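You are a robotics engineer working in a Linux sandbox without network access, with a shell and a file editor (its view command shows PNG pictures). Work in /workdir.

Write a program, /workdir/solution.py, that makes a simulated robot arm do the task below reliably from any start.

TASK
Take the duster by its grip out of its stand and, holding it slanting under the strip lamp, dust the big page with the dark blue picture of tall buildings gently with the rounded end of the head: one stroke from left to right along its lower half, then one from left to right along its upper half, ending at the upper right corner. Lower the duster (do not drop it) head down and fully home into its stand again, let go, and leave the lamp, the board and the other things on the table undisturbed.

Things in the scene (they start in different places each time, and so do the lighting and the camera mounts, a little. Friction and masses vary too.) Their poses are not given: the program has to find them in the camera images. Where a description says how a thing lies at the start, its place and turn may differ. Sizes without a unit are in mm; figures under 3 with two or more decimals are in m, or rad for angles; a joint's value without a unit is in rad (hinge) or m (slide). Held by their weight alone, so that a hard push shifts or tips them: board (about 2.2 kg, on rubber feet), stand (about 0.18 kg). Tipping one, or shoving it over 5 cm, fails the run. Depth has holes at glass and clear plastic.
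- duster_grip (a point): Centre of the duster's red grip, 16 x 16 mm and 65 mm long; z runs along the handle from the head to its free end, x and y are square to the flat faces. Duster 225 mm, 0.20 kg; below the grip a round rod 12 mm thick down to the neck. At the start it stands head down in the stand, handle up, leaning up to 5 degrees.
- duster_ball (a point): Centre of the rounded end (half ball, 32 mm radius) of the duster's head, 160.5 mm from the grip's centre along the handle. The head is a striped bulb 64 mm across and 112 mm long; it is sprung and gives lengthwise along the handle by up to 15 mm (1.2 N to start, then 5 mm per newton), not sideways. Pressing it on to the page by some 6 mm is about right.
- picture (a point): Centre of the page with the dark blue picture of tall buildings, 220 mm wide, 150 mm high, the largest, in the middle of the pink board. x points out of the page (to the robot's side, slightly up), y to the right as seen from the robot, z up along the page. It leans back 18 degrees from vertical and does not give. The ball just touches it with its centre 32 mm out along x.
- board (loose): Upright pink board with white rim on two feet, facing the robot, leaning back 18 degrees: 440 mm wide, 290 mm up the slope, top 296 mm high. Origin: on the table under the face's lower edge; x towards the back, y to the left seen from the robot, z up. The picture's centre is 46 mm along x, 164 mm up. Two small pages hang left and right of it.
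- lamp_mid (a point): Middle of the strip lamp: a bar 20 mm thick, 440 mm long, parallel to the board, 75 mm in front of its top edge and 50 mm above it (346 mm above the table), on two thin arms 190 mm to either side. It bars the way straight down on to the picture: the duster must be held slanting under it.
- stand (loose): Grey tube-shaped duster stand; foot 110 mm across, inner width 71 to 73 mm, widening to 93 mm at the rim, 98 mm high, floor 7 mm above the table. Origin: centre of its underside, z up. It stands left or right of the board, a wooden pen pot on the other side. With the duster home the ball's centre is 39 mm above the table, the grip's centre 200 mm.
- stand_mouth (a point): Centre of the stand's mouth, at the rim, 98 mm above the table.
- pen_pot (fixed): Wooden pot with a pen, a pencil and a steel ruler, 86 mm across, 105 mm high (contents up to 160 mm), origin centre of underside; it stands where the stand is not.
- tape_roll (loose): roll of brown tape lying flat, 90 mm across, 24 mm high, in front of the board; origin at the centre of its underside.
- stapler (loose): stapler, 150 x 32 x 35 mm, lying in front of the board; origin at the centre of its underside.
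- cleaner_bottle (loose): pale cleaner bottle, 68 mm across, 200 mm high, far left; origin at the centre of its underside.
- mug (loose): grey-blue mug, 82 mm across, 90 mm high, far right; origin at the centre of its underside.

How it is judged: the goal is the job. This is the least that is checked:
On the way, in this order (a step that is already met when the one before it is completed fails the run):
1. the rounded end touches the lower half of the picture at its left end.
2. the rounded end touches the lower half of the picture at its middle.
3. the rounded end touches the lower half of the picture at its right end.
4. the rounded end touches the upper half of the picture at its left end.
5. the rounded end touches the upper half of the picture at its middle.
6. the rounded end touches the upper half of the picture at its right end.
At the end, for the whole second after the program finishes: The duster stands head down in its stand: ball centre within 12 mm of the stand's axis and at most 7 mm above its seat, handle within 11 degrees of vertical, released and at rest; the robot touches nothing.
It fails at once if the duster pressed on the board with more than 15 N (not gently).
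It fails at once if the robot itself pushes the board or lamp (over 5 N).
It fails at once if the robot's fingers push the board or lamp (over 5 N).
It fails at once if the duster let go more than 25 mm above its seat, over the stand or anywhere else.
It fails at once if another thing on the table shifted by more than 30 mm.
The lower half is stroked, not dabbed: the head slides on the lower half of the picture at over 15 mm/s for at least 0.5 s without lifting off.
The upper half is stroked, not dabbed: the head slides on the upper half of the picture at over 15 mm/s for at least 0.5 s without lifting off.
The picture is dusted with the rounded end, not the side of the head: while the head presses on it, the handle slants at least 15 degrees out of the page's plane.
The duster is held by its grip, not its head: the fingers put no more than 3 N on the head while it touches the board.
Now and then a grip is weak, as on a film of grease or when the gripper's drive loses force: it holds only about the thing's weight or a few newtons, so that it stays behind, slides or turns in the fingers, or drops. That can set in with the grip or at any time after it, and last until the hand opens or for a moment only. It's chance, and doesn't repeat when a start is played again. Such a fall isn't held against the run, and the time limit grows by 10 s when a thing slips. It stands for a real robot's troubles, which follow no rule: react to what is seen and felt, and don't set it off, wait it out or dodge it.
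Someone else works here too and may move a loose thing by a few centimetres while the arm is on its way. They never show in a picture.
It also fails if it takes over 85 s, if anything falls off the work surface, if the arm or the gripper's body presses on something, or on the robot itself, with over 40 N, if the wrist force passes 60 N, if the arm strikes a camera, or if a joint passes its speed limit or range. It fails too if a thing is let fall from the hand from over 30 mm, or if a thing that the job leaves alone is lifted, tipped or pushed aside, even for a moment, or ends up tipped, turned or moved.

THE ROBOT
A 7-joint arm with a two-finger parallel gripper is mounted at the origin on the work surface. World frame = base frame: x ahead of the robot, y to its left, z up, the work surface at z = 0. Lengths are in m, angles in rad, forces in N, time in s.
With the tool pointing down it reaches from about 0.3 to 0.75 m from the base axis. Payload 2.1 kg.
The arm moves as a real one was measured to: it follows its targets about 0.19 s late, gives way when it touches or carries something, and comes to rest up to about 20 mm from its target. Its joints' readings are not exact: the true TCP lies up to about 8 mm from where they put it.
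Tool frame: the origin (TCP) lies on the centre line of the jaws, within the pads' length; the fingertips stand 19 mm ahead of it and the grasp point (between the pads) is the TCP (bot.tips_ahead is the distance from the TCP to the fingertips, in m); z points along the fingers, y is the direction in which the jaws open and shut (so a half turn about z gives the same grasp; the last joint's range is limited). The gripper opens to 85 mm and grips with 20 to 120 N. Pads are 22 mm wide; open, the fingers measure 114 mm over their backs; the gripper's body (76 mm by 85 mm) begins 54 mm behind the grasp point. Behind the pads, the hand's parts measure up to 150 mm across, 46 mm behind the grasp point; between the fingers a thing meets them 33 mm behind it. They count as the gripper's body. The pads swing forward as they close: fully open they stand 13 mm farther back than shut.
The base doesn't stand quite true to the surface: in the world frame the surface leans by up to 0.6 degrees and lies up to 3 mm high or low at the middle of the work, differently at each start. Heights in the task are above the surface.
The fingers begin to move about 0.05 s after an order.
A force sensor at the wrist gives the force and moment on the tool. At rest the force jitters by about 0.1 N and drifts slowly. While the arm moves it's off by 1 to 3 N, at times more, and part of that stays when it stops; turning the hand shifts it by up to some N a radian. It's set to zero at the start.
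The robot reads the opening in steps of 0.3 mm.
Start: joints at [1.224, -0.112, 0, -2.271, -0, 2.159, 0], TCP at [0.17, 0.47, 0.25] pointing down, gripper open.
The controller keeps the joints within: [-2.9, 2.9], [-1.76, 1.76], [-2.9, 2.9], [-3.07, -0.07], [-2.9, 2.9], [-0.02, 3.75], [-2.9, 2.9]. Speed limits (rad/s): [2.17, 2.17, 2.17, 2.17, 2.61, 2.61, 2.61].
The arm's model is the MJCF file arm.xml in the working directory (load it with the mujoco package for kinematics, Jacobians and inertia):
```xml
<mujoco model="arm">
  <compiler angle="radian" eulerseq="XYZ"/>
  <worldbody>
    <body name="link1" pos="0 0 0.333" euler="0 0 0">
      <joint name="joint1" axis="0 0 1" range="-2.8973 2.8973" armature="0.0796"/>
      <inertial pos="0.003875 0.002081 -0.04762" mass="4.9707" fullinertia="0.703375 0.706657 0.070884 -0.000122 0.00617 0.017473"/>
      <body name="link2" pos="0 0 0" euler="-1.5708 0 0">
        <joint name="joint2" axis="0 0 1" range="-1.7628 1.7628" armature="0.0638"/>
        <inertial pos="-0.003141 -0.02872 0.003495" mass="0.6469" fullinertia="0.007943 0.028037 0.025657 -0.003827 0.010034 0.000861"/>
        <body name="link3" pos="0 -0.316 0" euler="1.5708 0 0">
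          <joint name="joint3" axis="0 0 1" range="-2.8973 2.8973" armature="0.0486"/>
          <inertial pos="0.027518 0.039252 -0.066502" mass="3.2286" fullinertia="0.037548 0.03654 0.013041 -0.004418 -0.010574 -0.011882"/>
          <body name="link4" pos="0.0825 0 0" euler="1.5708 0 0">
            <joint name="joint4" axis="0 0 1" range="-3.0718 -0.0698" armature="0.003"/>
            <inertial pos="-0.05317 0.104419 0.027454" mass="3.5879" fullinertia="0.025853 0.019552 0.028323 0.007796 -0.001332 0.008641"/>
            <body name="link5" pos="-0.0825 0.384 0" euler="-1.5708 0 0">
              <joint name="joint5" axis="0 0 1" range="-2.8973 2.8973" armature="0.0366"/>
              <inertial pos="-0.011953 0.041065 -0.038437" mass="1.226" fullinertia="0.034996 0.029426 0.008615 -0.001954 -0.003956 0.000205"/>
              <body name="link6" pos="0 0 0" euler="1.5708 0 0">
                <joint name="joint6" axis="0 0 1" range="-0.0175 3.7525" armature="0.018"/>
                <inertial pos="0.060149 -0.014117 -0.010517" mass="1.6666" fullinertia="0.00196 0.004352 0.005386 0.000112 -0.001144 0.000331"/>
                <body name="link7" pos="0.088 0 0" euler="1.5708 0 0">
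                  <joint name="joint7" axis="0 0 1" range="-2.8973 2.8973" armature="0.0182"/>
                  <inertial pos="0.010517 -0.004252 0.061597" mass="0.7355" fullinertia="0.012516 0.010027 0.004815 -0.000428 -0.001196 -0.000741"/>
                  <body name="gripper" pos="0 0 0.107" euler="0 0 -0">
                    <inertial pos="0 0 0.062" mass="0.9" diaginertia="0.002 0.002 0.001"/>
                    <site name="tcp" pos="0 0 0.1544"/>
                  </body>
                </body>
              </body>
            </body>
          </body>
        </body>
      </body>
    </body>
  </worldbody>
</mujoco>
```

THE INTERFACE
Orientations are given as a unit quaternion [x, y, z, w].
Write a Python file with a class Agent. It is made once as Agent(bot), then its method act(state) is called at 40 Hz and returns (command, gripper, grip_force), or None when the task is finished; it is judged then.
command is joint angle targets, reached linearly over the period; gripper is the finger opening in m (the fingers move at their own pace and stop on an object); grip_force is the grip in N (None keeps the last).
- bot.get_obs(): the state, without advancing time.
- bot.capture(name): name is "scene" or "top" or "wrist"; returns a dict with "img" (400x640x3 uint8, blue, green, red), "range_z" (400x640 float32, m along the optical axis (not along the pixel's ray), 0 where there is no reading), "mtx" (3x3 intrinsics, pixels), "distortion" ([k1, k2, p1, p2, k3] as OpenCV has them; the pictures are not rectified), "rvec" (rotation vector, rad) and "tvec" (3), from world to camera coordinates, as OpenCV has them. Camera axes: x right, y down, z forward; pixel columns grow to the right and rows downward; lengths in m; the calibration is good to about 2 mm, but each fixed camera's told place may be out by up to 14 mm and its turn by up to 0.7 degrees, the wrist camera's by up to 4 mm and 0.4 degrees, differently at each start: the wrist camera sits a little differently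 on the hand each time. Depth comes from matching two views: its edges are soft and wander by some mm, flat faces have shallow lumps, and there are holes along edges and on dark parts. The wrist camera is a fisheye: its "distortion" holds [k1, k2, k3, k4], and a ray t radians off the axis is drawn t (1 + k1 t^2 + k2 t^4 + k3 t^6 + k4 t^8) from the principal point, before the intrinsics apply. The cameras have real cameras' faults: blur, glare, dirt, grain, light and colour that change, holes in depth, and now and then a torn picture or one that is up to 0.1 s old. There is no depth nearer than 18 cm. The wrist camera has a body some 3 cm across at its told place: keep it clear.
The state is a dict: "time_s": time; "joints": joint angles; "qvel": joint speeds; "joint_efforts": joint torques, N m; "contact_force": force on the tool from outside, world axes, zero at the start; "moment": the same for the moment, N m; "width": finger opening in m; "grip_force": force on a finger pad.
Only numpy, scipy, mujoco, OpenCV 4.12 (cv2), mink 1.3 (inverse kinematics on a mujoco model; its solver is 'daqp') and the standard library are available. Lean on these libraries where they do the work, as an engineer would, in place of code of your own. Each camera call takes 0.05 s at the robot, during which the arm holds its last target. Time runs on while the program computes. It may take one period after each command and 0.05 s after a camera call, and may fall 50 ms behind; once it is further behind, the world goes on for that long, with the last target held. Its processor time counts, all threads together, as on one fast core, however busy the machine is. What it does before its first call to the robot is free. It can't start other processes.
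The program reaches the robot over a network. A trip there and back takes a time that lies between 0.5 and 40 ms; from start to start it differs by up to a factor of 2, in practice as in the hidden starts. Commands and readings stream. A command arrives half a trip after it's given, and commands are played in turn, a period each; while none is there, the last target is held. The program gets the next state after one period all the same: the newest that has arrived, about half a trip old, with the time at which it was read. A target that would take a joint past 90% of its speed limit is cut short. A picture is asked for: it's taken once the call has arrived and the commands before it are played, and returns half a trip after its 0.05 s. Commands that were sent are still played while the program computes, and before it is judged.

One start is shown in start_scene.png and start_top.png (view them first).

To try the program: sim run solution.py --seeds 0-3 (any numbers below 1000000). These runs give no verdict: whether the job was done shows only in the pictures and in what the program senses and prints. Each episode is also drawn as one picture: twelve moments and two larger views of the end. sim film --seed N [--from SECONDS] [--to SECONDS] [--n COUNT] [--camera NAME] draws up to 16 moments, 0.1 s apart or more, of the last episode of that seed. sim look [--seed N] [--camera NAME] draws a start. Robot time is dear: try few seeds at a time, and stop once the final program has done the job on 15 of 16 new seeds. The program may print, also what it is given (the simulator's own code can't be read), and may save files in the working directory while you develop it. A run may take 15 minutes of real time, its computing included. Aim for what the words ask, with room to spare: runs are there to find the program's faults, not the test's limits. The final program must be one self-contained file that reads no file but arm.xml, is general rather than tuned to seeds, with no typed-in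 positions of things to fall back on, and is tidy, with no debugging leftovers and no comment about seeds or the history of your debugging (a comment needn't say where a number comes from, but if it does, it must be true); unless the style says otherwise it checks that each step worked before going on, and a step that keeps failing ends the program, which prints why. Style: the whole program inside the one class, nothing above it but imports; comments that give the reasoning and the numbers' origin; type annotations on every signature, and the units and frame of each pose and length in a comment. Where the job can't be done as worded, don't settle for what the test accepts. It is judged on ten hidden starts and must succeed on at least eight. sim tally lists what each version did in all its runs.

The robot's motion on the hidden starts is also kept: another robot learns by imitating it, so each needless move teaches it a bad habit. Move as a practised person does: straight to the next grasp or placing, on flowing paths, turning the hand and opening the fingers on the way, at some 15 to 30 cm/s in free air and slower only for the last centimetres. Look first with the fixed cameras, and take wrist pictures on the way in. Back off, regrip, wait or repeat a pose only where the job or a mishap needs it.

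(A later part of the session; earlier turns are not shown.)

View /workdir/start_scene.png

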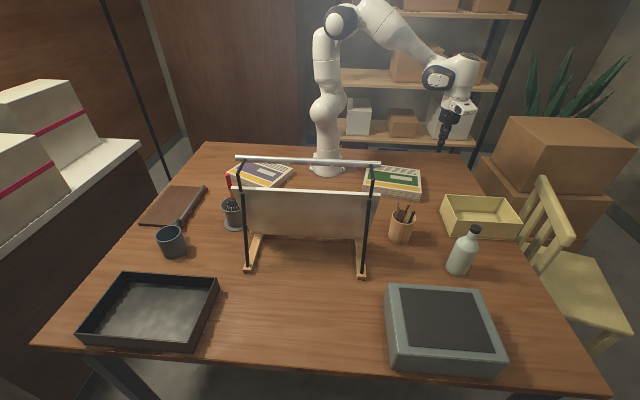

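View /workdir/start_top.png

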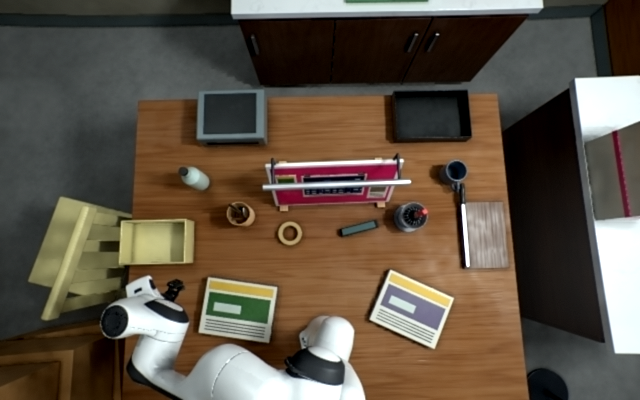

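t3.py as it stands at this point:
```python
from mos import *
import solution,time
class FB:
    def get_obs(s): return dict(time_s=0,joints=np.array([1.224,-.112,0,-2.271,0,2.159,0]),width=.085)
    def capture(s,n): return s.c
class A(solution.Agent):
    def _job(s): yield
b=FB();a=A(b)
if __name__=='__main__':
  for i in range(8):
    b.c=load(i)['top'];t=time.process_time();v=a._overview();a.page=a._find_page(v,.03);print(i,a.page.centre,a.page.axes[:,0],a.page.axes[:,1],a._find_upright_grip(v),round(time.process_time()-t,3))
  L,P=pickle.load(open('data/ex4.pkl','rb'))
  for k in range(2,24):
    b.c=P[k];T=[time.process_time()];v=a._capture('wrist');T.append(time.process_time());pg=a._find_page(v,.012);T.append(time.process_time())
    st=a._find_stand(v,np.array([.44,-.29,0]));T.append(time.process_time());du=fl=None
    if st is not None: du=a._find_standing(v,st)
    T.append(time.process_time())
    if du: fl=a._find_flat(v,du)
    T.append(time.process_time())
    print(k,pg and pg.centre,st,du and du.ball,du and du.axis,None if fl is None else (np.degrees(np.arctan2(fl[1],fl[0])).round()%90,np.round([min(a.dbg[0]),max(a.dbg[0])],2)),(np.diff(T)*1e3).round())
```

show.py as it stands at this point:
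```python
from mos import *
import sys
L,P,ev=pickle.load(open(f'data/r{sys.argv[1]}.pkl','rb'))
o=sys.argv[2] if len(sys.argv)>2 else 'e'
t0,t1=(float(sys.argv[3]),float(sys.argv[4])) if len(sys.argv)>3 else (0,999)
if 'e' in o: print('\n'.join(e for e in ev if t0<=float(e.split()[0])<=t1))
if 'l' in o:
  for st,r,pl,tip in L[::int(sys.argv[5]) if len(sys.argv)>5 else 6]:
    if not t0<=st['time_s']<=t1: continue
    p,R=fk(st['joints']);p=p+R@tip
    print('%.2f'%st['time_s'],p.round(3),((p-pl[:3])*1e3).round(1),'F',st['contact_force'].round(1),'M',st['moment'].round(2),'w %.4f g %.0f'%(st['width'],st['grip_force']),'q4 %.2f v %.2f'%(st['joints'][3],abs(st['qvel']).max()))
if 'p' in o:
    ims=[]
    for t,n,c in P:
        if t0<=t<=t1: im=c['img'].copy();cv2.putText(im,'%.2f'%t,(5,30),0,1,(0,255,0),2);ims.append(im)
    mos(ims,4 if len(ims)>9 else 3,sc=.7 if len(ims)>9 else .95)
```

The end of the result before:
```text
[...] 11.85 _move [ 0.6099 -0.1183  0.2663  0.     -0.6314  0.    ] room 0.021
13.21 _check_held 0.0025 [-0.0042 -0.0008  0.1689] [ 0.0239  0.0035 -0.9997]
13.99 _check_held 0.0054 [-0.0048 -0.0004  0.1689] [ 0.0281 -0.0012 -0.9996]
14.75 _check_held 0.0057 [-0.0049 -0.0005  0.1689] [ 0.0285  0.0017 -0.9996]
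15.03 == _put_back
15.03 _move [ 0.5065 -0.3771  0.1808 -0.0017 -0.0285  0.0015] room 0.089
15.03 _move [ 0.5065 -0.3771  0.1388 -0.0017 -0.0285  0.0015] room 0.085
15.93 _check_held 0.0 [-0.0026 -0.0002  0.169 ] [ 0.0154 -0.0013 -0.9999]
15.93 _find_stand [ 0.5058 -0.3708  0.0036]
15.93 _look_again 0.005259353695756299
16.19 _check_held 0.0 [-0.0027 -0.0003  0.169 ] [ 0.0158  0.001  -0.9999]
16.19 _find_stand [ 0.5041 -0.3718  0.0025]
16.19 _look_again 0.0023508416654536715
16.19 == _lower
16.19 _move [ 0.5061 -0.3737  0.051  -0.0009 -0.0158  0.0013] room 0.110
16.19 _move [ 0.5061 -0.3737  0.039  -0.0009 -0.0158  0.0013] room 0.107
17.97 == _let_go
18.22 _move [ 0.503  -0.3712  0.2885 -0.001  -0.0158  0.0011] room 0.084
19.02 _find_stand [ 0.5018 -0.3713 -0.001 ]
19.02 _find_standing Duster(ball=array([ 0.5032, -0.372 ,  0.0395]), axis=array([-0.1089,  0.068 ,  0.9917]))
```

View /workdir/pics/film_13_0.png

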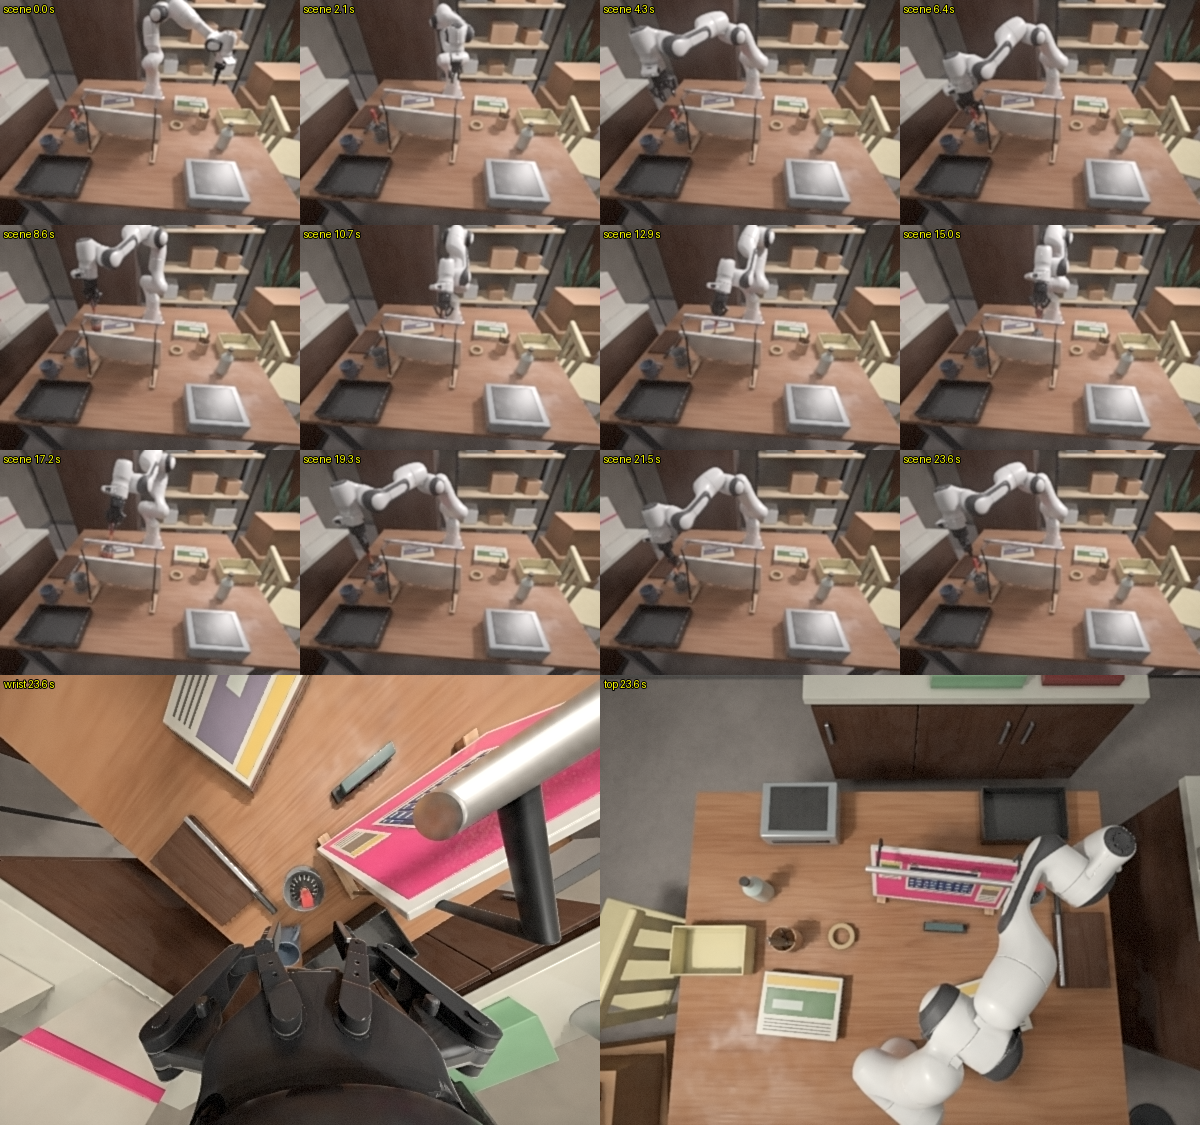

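```bash
cd /workdir; sim film --seed 1 --from 17.9 --to 20.9 --n 16 --camera wrist; cat > t5.py <<'E'
from t3 import *
prof=np.full((900,900,3),255,'u1')
for col,s in enumerate((0,1,2)):
    L,P,ev=pickle.load(open(f'data/r{s}.pkl','rb'))
    b.c=P[0][2];v=a._capture('wrist');p,R=fk(L[0][0]['joints']);a.mount=R.T@(v.eye-p),R.T@v.turn
    for t,n,c in P[4:9]:
        b.c=c;v=a._capture('wrist');X=a._in_tool(v);g=a.Duster(np.array([0,0,.169]),-a.UP)
        X=X[a._distance(a.duster_map,X,*g)<.012];X=X[X[:,2]<.145]
        du,sh=a._fit_duster(X,g);print(s,round(t,2),len(X),du.ball,du.axis,du.ball+du.axis*.169,round(sh,2))
        h=(X-du.ball)@du.axis;r=np.linalg.norm(np.cross(X-du.ball,du.axis),axis=1)
        for i,j in zip(r,h): prof[int(880-j*6000),int(col*300+i*6000)]=(255,0,0)
    cv2.polylines(prof,[(np.array(a.DUSTER_OUTLINE)*[6000,-6000]+[col*300,880]).astype('i4')],0,(0,0,255))
cv2.imwrite('m.png',prof)
E
python t5.py
```

View /workdir/m.png

```text
picture: /workdir/pics/part_0_1.png
0 7.3 3561 [-0.0029 -0.0002  0.1695] [ 0.0235 -0.0117 -0.9997] [ 0.0011 -0.0021  0.0006] 0.79
0 8.14 2837 [-0.0027 -0.0008  0.1693] [ 0.0231 -0.0027 -0.9997] [ 0.0012 -0.0012  0.0004] 0.98
0 8.79 2836 [-0.0028 -0.0006  0.1695] [ 0.0229 -0.0065 -0.9997] [ 0.0011 -0.0017  0.0005] 0.97
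0 9.14 2857 [-0.0031 -0.0004  0.1695] [ 0.0269 -0.007  -0.9996] [ 0.0014 -0.0016  0.0005] 0.98
0 9.41 2846 [-0.0032 -0.0006  0.1694] [ 0.0273 -0.0035 -0.9996] [ 0.0014 -0.0012  0.0005] 0.97
1 5.72 3248 [-0.0044  0.0013  0.1683] [ 0.0191  0.0214 -0.9996] [-0.0011  0.0049 -0.0007] 0.81
1 6.55 2737 [-0.0045  0.0031  0.1682] [ 0.0188 -0.0073 -0.9998] [-0.0013  0.0019 -0.0008] 0.96
1 7.19 2718 [-0.0047  0.0025  0.1683] [ 0.0193  0.0037 -0.9998] [-0.0014  0.0032 -0.0007] 0.96
1 7.54 2756 [-0.0052  0.0026  0.1683] [ 0.0278 -0.0007 -0.9996] [-0.0005  0.0025 -0.0006] 0.97
1 7.83 2785 [-0.0052  0.0022  0.1683] [ 0.0259  0.0104 -0.9996] [-0.0008  0.0039 -0.0006] 0.97
2 5.79 3448 [-0.0022 -0.0013  0.1692] [ 0.0114  0.0157 -0.9998] [-0.0003  0.0013  0.0002] 0.79
2 6.6 2768 [-0.0022 -0.      0.1691] [ 0.0095 -0.007  -0.9999] [-0.0006 -0.0012  0.0001] 0.98
2 7.33 2775 [-0.0028 -0.      0.169 ] [ 0.0149 -0.0051 -0.9999] [-0.0003 -0.0009  0.    ] 0.98
2 7.59 2777 [-0.0025  0.0003  0.169 ] [ 0.0115 -0.0096 -0.9999] [-0.0005 -0.0013 -0.    ] 0.97
2 7.85 2795 [-0.0026 -0.0002  0.1689] [ 0.0119 -0.0032 -0.9999] [-0.0006 -0.0007 -0.    ] 0.98
```

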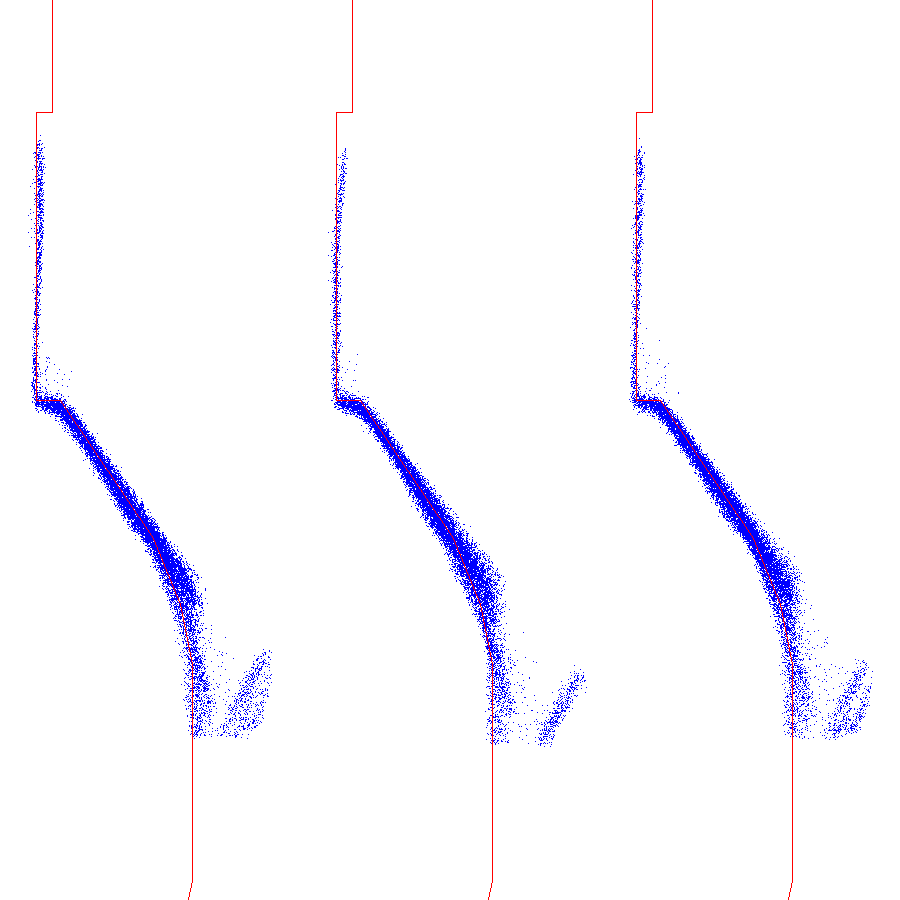

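View /workdir/pics/part_0_1.png

```bash
cd /workdir; python show.py 1 l 4.6 6 2;python show.py 1 l 17.3 20 3;  python show.py 2 l 16.8 20 3
```

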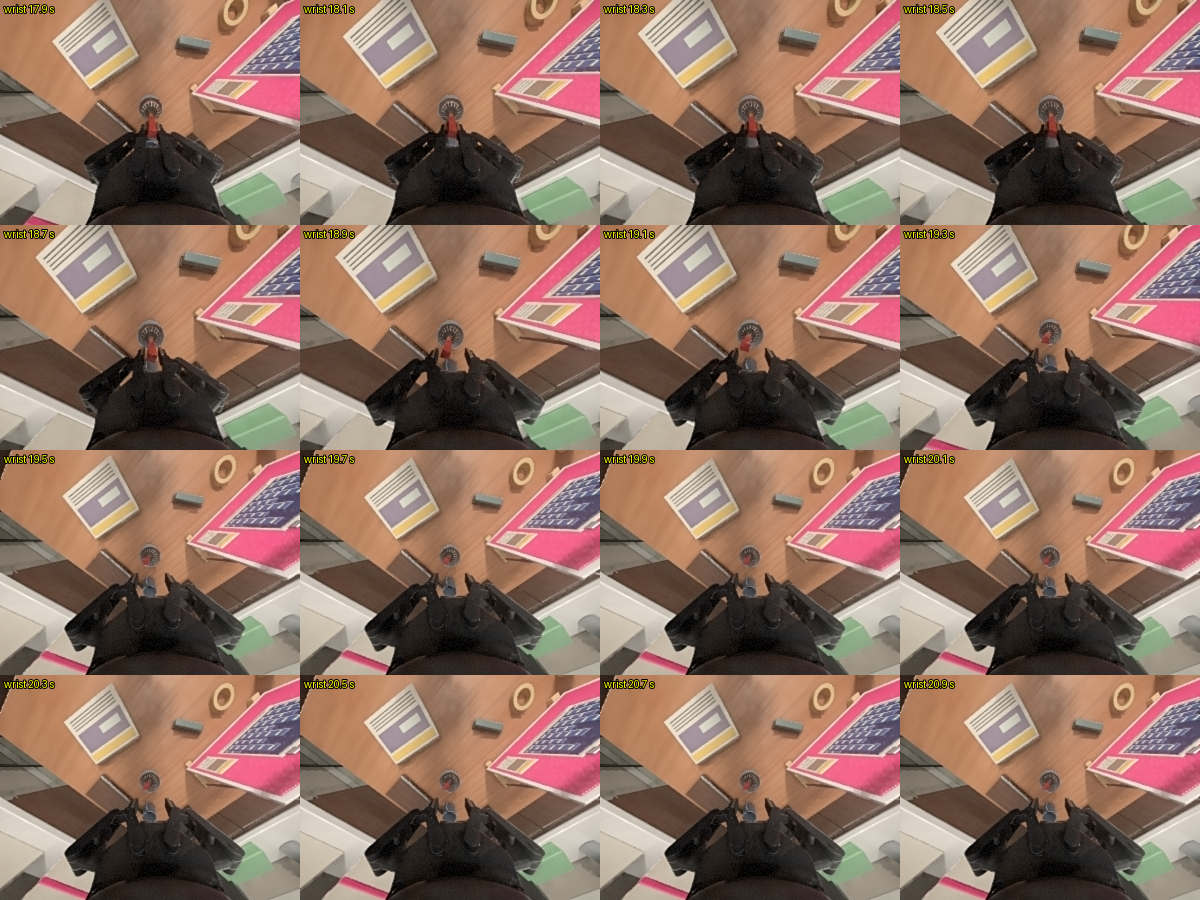

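```text
4.60 [ 0.435 -0.382  0.25 ] [ 1.2 -0.2 -0.4] F [0.3 0.1 0.8] M [ 0.09  0.07 -0.01] w 0.0578 g 0 q4 -1.99 v 0.27
4.65 [ 0.435 -0.382  0.244] [ 1.2 -0.  -0.4] F [ 0.4 -0.2  0.5] M [ 0.09  0.07 -0.01] w 0.0578 g 0 q4 -2.00 v 0.27
4.70 [ 0.435 -0.382  0.239] [ 1.1  0.  -0.5] F [ 0.1 -0.4 -0.5] M [ 0.09  0.08 -0.01] w 0.0578 g 0 q4 -2.01 v 0.27
4.75 [ 0.435 -0.382  0.233] [ 0.9  0.  -0.4] F [-0.1  0.6  0.6] M [ 0.09  0.08 -0.01] w 0.0578 g 0 q4 -2.02 v 0.27
4.80 [ 0.435 -0.383  0.228] [ 0.8 -0.  -0.4] F [-0.5  0.3  0.5] M [ 0.08  0.08 -0.  ] w 0.0578 g 0 q4 -2.02 v 0.26
4.85 [ 0.434 -0.383  0.223] [ 0.6 -0.1 -0.7] F [-0.1  0.6 -0.1] M [ 0.09  0.09 -0.01] w 0.0578 g 0 q4 -2.03 v 0.24
4.90 [ 0.434 -0.383  0.218] [ 0.5 -0.1 -1.1] F [-0.7  0.4 -0.6] M [ 0.09  0.09 -0.02] w 0.0578 g 0 q4 -2.03 v 0.19
4.95 [ 0.434 -0.383  0.215] [ 0.5 -0.2 -1.6] F [-1.  -0.2 -0.9] M [ 0.08  0.07 -0.01] w 0.0578 g 0 q4 -2.04 v 0.13
5.00 [ 0.434 -0.383  0.213] [ 0.4 -0.3 -1.8] F [-0.9 -0.  -0.5] M [ 0.09  0.08 -0.01] w 0.0578 g 0 q4 -2.04 v 0.07
5.05 [ 0.434 -0.383  0.212] [ 0.5 -0.4 -1.7] F [-0.6  0.3 -0.8] M [ 0.06  0.05 -0.01] w 0.0544 g 0 q4 -2.04 v 0.04
5.10 [ 0.434 -0.383  0.212] [ 0.5 -0.3 -1.4] F [-0.7  0.8 -0. ] M [ 0.12  0.08 -0.01] w 0.0473 g 0 q4 -2.04 v 0.04
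5.15 [ 0.434 -0.383  0.212] [ 0.6 -0.2 -1.4] F [-0.6  0.5  0.1] M [ 0.09  0.09 -0.01] w 0.0398 g 0 q4 -2.04 v 0.03
5.20 [ 0.434 -0.383  0.212] [ 0.7 -0.2 -1.4] F [-0.4  0.4  0.2] M [ 0.07  0.04 -0.01] w 0.0323 g 0 q4 -2.04 v 0.03
5.25 [ 0.435 -0.383  0.212] [ 0.8 -0.1 -1.4] F [-0.6  0.6 -0.2] M [ 0.09  0.08 -0.01] w 0.0249 g 0 q4 -2.04 v 0.03
5.30 [ 0.435 -0.383  0.212] [ 0.8 -0.  -1.4] F [-0.1  0.1  0.9] M [ 0.11 -0.04  0.  ] w 0.0177 g 56 q4 -2.04 v 0.02
5.35 [ 0.434 -0.384  0.043] [ 1.2  0.4 -1.5] F [-0.5  0.3  0.7] M [0.03 0.03 0.  ] w 0.0165 g 97 q4 -2.04 v 0.02
5.40 [ 0.434 -0.384  0.043] [ 1.2  0.4 -1.4] F [-0.4  0.3  0.7] M [ 0.06  0.01 -0.01] w 0.0165 g 97 q4 -2.04 v 0.02
5.45 [ 0.434 -0.384  0.043] [ 1.2  0.4 -1.4] F [-0.4  0.3  0.7] M [ 0.06 -0.01 -0.01] w 0.0165 g 97 q4 -2.04 v 0.02
5.50 [ 0.434 -0.385  0.043] [ 1.4  0.2 -1.3] F [-0.6  0.4  0.3] M [ 0.12  0.1  -0.01] w 0.0165 g 97 q4 -2.04 v 0.02
5.55 [ 0.435 -0.385  0.044] [ 1.8 -0.3 -1.5] F [-0.2  0.4 -2.3] M [ 0.06  0.05 -0.02] w 0.0165 g 97 q4 -2.04 v 0.02
5.60 [ 0.435 -0.385  0.046] [ 2.1 -0.7 -2.3] F [-0.6  0.9 -3.6] M [ 0.08  0.05 -0.02] w 0.0165 g 98 q4 -2.04 v 0.11
5.65 [ 0.435 -0.386  0.049] [ 2.2 -1.  -3.2] F [ 0.   0.5 -4.4] M [ 0.09  0.07 -0.01] w 0.0165 g 98 q4 -2.03 v 0.22
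5.70 [ 0.435 -0.386  0.055] [ 2.4 -1.2 -3.9] F [-1.   0.1 -4.5] M [ 0.08  0.06 -0.02] w 0.0165 g 98 q4 -2.03 v 0.34
5.85 [ 0.435 -0.386  0.085] [ 2.5 -1.1 -1.7] F [-0.5  0.7 -3.3] M [ 0.07  0.05 -0.01] w 0.0165 g 98 q4 -1.99 v 0.62
5.90 [ 0.435 -0.386  0.098] [ 2.4 -1.   0.6] F [-1.4  0.8 -1.3] M [ 0.09  0.1  -0.02] w 0.0165 g 97 q4 -1.97 v 0.52
5.95 [ 0.436 -0.386  0.109] [ 2.9 -1.5  1.8] F [-1.1  0.3 -1.4] M [ 0.02 -0.04 -0.02] w 0.0165 g 97 q4 -1.96 v 0.39
6.00 [ 0.436 -0.386  0.119] [ 2.6 -1.3  1.7] F [-1.7 -0.6 -1.2] M [ 0.1   0.1  -0.01] w 0.0165 g 97 q4 -1.94 v 0.49
17.30 [ 0.438 -0.387  0.159] [-4.7 -2.9  1. ] F [-0.6 -0.1 -2. ] M [ 0.04  0.21 -0.01] w 0.0165 g 98 q4 -1.86 v 0.29
17.38 [ 0.439 -0.387  0.151] [-3.7 -2.6  0.2] F [-1.  -0.6 -2.5] M [ 0.01  0.17 -0.  ] w 0.0165 g 98 q4 -1.88 v 0.31
17.45 [ 0.44  -0.387  0.142] [-2.4 -2.1 -0.3] F [-0.6  0.4 -0.8] M [ 0.03  0.13 -0.  ] w 0.0165 g 98 q4 -1.90 v 0.32
17.52 [ 0.441 -0.386  0.132] [-1.2 -1.3 -0.5] F [-0.   0.6 -1.5] M [ 0.06  0.13 -0.  ] w 0.0165 g 98 q4 -1.92 v 0.32
17.60 [ 0.442 -0.385  0.123] [-0.6 -0.8 -0.6] F [-0.9  0.5 -1.4] M [0.07 0.14 0.  ] w 0.0165 g 98 q4 -1.93 v 0.32
17.68 [ 0.442 -0.385  0.113] [-0.5 -0.5 -0.6] F [-0.7  0.2 -1.8] M [ 0.06  0.14 -0.01] w 0.0165 g 98 q4 -1.95 v 0.32
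17.75 [ 0.442 -0.385  0.103] [-0.6 -0.7 -0.4] F [-1.   0.7 -1.2] M [ 0.06  0.15 -0.01] w 0.0165 g 98 q4 -1.97 v 0.32
17.82 [ 0.441 -0.386  0.094] [-1.  -1.  -0.1] F [-0.3  0.5 -1.8] M [0.04 0.16 0.  ] w 0.0165 g 98 q4 -1.98 v 0.32
17.90 [ 0.441 -0.386  0.084] [-1.8 -0.9  0. ] F [-0.5  1.2 -1.4] M [ 0.14  0.32 -0.  ] w 0.0165 g 98 q4 -2.00 v 0.29
17.98 [ 0.44  -0.385  0.075] [-2.2 -0.8  0.1] F [-0.9  0.4 -1.5] M [ 0.08  0.27 -0.  ] w 0.0165 g 98 q4 -2.01 v 0.32
18.05 [ 0.44  -0.385  0.065] [-2.2 -0.8 -0.3] F [-0.5  0.9 -2. ] M [ 0.09  0.31 -0.  ] w 0.0165 g 98 q4 -2.03 v 0.29
18.12 [ 0.44  -0.385  0.058] [-2.  -0.6 -1.1] F [-0.9  0.4 -2.1] M [ 0.12  0.35 -0.01] w 0.0165 g 98 q4 -2.04 v 0.21
18.20 [ 0.441 -0.385  0.052] [-1.8 -0.2 -1.7] F [-0.7  0.6 -2.1] M [0.15 0.37 0.  ] w 0.0165 g 98 q4 -2.04 v 0.13
18.27 [ 0.441 -0.385  0.05 ] [-1.5 -0.1 -1.5] F [-0.7  0.6 -1.9] M [0.11 0.36 0.01] w 0.0165 g 98 q4 -2.05 v 0.08
18.35 [ 0.441 -0.385  0.048] [-1.  -0.2 -0.5] F [-0.8  0.5 -1.4] M [0.11 0.35 0.01] w 0.0165 g 98 q4 -2.05 v 0.06
18.43 [ 0.442 -0.385  0.047] [-0.7 -0.4  0.4] F [-1.1  0.5 -1.5] M [ 0.12  0.34 -0.01] w 0.0165 g 98 q4 -2.05 v 0.05
18.50 [ 0.442 -0.385  0.046] [-0.6 -0.4  0.7] F [-1.3  0.4 -1.6] M [ 0.12  0.34 -0.  ] w 0.0165 g 98 q4 -2.05 v 0.02
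18.57 [ 0.442 -0.385  0.046] [-0.6 -0.3  1. ] F [-1.2  0.5 -1.9] M [ 0.08  0.37 -0.  ] w 0.0165 g 98 q4 -2.05 v 0.02
18.65 [ 0.442 -0.385  0.046] [-0.6 -0.3  1. ] F [-1.   0.6 -0.9] M [ 0.1   0.21 -0.01] w 0.0202 g 0 q4 -2.05 v 0.01
18.73 [ 0.442 -0.385  0.045] [-0.4 -0.1  1. ] F [-0.7  0.1 -0.1] M [ 0.08  0.17 -0.  ] w 0.0311 g 0 q4 -2.05 v 0.01
18.80 [ 0.438 -0.383  0.215] [-0.  0.  1.] F [-0.5  0.2  0.1] M [ 0.06  0.14 -0.  ] w 0.0423 g 0 q4 -2.05 v 0.01
18.88 [ 0.438 -0.383  0.215] [0.2 0.3 1. ] F [-0.5  0.1  0.3] M [ 0.05  0.13 -0.01] w 0.0535 g 0 q4 -2.05 v 0.01
18.95 [ 0.438 -0.383  0.215] [0.2 0.3 0.9] F [-0.3  0.2 -0.1] M [ 0.05  0.13 -0.02] w 0.0578 g 0 q4 -2.05 v 0.01
19.02 [ 0.438 -0.383  0.215] [ 0.5  0.1 -1. ] F [-0.8  0.4 -1. ] M [ 0.08  0.18 -0.  ] w 0.0578 g 0 q4 -2.05 v 0.02
19.10 [ 0.439 -0.384  0.219] [ 1.4 -0.8 -4. ] F [-0.5  0.5 -2.1] M [ 0.06  0.14 -0.01] w 0.0578 g 0 q4 -2.05 v 0.17
19.18 [ 0.439 -0.384  0.229] [ 2.1 -1.5 -5.9] F [-1.6 -0.7 -1.7] M [0.06 0.14 0.  ] w 0.0578 g 0 q4 -2.03 v 0.37
19.25 [ 0.439 -0.385  0.243] [ 2.5 -1.9 -5.3] F [ 0.7 -0.3  0.2] M [ 0.05  0.14 -0.  ] w 0.0578 g 0 q4 -2.02 v 0.48
19.32 [ 0.439 -0.385  0.258] [ 2.4 -1.9 -3.3] F [-0.2 -1.   0.1] M [ 0.06  0.13 -0.  ] w 0.0578 g 0 q4 -2.00 v 0.50
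19.40 [ 0.438 -0.384  0.274] [ 2.  -1.5 -1.2] F [ 0.1 -0.9  0.2] M [0.06 0.15 0.  ] w 0.0578 g 0 q4 -1.98 v 0.47
19.48 [ 0.437 -0.384  0.287] [ 1.6 -1.   1.3] F [-0.9 -0.2  1.5] M [ 0.06  0.16 -0.  ] w 0.0578 g 0 q4 -1.96 v 0.36
16.87 [ 0.504 -0.376  0.138] [-1.8 -1.8 -1.4] F [-0.3 -1.  -1.6] M [0.06 0.09 0.  ] w 0.0156 g 94 q4 -1.71 v 0.29
16.94 [ 0.505 -0.374  0.13 ] [-0.6 -0.7 -0.8] F [-0.2 -0.1 -1. ] M [ 0.07  0.07 -0.  ] w 0.0156 g 94 q4 -1.73 v 0.30
17.02 [ 0.506 -0.374  0.121] [-0.   0.  -0.1] F [ 0.9  0.2 -1.5] M [0.07 0.08 0.01] w 0.0156 g 94 q4 -1.74 v 0.31
17.09 [ 0.506 -0.373  0.112] [0.  0.2 0.3] F [ 0.1  0.9 -1.6] M [ 0.07  0.1  -0.  ] w 0.0156 g 94 q4 -1.76 v 0.31
17.17 [ 0.506 -0.374  0.102] [-0.2  0.1  0.4] F [-1.6 -0.4 -1.6] M [0.05 0.11 0.  ] w 0.0156 g 94 q4 -1.78 v 0.32
17.24 [ 0.506 -0.374  0.092] [-0.5 -0.2  0.3] F [-0.1  0.6 -1.6] M [0.04 0.13 0.01] w 0.0156 g 94 q4 -1.80 v 0.31
17.32 [ 0.505 -0.374  0.082] [-1.  0.  0.] F [-0.3  0.9 -1.1] M [ 0.17  0.3  -0.01] w 0.0156 g 94 q4 -1.81 v 0.27
17.39 [ 0.505 -0.373  0.072] [-1.3  0.4 -0.2] F [-0.6  0.7 -1.6] M [ 0.11  0.22 -0.  ] w 0.0156 g 94 q4 -1.83 v 0.31
17.47 [ 0.505 -0.373  0.062] [-1.1  0.7 -0.6] F [-1.  -0.3 -3.6] M [0.07 0.31 0.  ] w 0.0156 g 94 q4 -1.84 v 0.28
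17.54 [ 0.505 -0.373  0.054] [-0.9  1.  -1.2] F [-0.4  0.5 -2.4] M [0.07 0.36 0.  ] w 0.0156 g 94 q4 -1.85 v 0.21
17.62 [ 0.505 -0.373  0.049] [-0.7  1.2 -1.4] F [-0.5 -0.2 -1.9] M [ 0.08  0.33 -0.  ] w 0.0156 g 94 q4 -1.86 v 0.14
17.69 [ 0.506 -0.373  0.045] [-0.4  1.  -1. ] F [-0.8 -0.1 -2.3] M [0.09 0.33 0.01] w 0.0156 g 94 q4 -1.86 v 0.08
17.77 [ 0.506 -0.373  0.044] [-0.2  0.7  0.1] F [-0.9 -0.2 -2.3] M [0.09 0.33 0.01] w 0.0156 g 94 q4 -1.86 v 0.06
17.84 [ 0.506 -0.373  0.043] [0.  0.6 1.1] F [-0.7  0.3 -1.6] M [0.11 0.31 0.  ] w 0.0156 g 94 q4 -1.86 v 0.05
17.92 [ 0.506 -0.373  0.041] [0.1 0.6 1.5] F [-0.8 -0.3 -1.9] M [0.11 0.32 0.01] w 0.0156 g 94 q4 -1.87 v 0.03
17.99 [ 0.506 -0.373  0.041] [0.  0.7 1.7] F [-0.7 -0.1 -1.9] M [0.06 0.23 0.  ] w 0.0156 g 94 q4 -1.87 v 0.01
18.07 [ 0.506 -0.373  0.041] [-0.   0.7  1.8] F [-0.4  0.  -1.6] M [ 0.11  0.24 -0.03] w 0.0168 g 33 q4 -1.87 v 0.01
18.14 [ 0.506 -0.373  0.041] [0.1 0.9 1.8] F [-0.2  0.1  0. ] M [0.07 0.13 0.  ] w 0.0274 g 0 q4 -1.87 v 0.01
18.22 [ 0.504 -0.371  0.21 ] [0.2 0.6 1.7] F [-0.1  0.   0.4] M [0.06 0.12 0.  ] w 0.0386 g 0 q4 -1.87 v 0.01
18.29 [ 0.504 -0.371  0.21 ] [0.2 0.7 1.7] F [-0.2  0.1  0.3] M [0.07 0.12 0.01] w 0.0498 g 0 q4 -1.87 v 0.01
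18.37 [ 0.504 -0.371  0.21 ] [0.2 0.7 1.7] F [-0.1 -0.   0.4] M [ 0.06  0.12 -0.  ] w 0.0578 g 0 q4 -1.87 v 0.01
18.44 [ 0.504 -0.371  0.21 ] [0.3 0.6 0.6] F [-0.2  0.3 -0.4] M [0.07 0.14 0.  ] w 0.0578 g 0 q4 -1.87 v 0.02
18.52 [ 0.505 -0.372  0.213] [ 1.3 -0.3 -1.9] F [ 0.4  1.  -2.8] M [ 0.05  0.11 -0.  ] w 0.0578 g 0 q4 -1.86 v 0.09
18.59 [ 0.506 -0.373  0.221] [ 2.3 -1.2 -4. ] F [-0.4 -0.  -2.5] M [ 0.05  0.11 -0.  ] w 0.0578 g 0 q4 -1.85 v 0.30
18.67 [ 0.507 -0.373  0.234] [ 2.9 -1.6 -4.2] F [ 0.5 -1.  -0.7] M [ 0.05  0.1  -0.01] w 0.0578 g 0 q4 -1.84 v 0.44
18.74 [ 0.506 -0.373  0.249] [ 2.9 -1.7 -2.6] F [ 1.   1.2 -0.2] M [ 0.05  0.09 -0.  ] w 0.0578 g 0 q4 -1.82 v 0.47
18.82 [ 0.506 -0.373  0.264] [ 2.6 -1.5 -0.9] F [0.4 0.6 0.2] M [ 0.06  0.1  -0.  ] w 0.0578 g 0 q4 -1.80 v 0.47
18.89 [ 0.505 -0.372  0.278] [ 2.  -1.1  1. ] F [0.3 0.  0.4] M [ 0.06  0.12 -0.  ] w 0.0578 g 0 q4 -1.78 v 0.37
```

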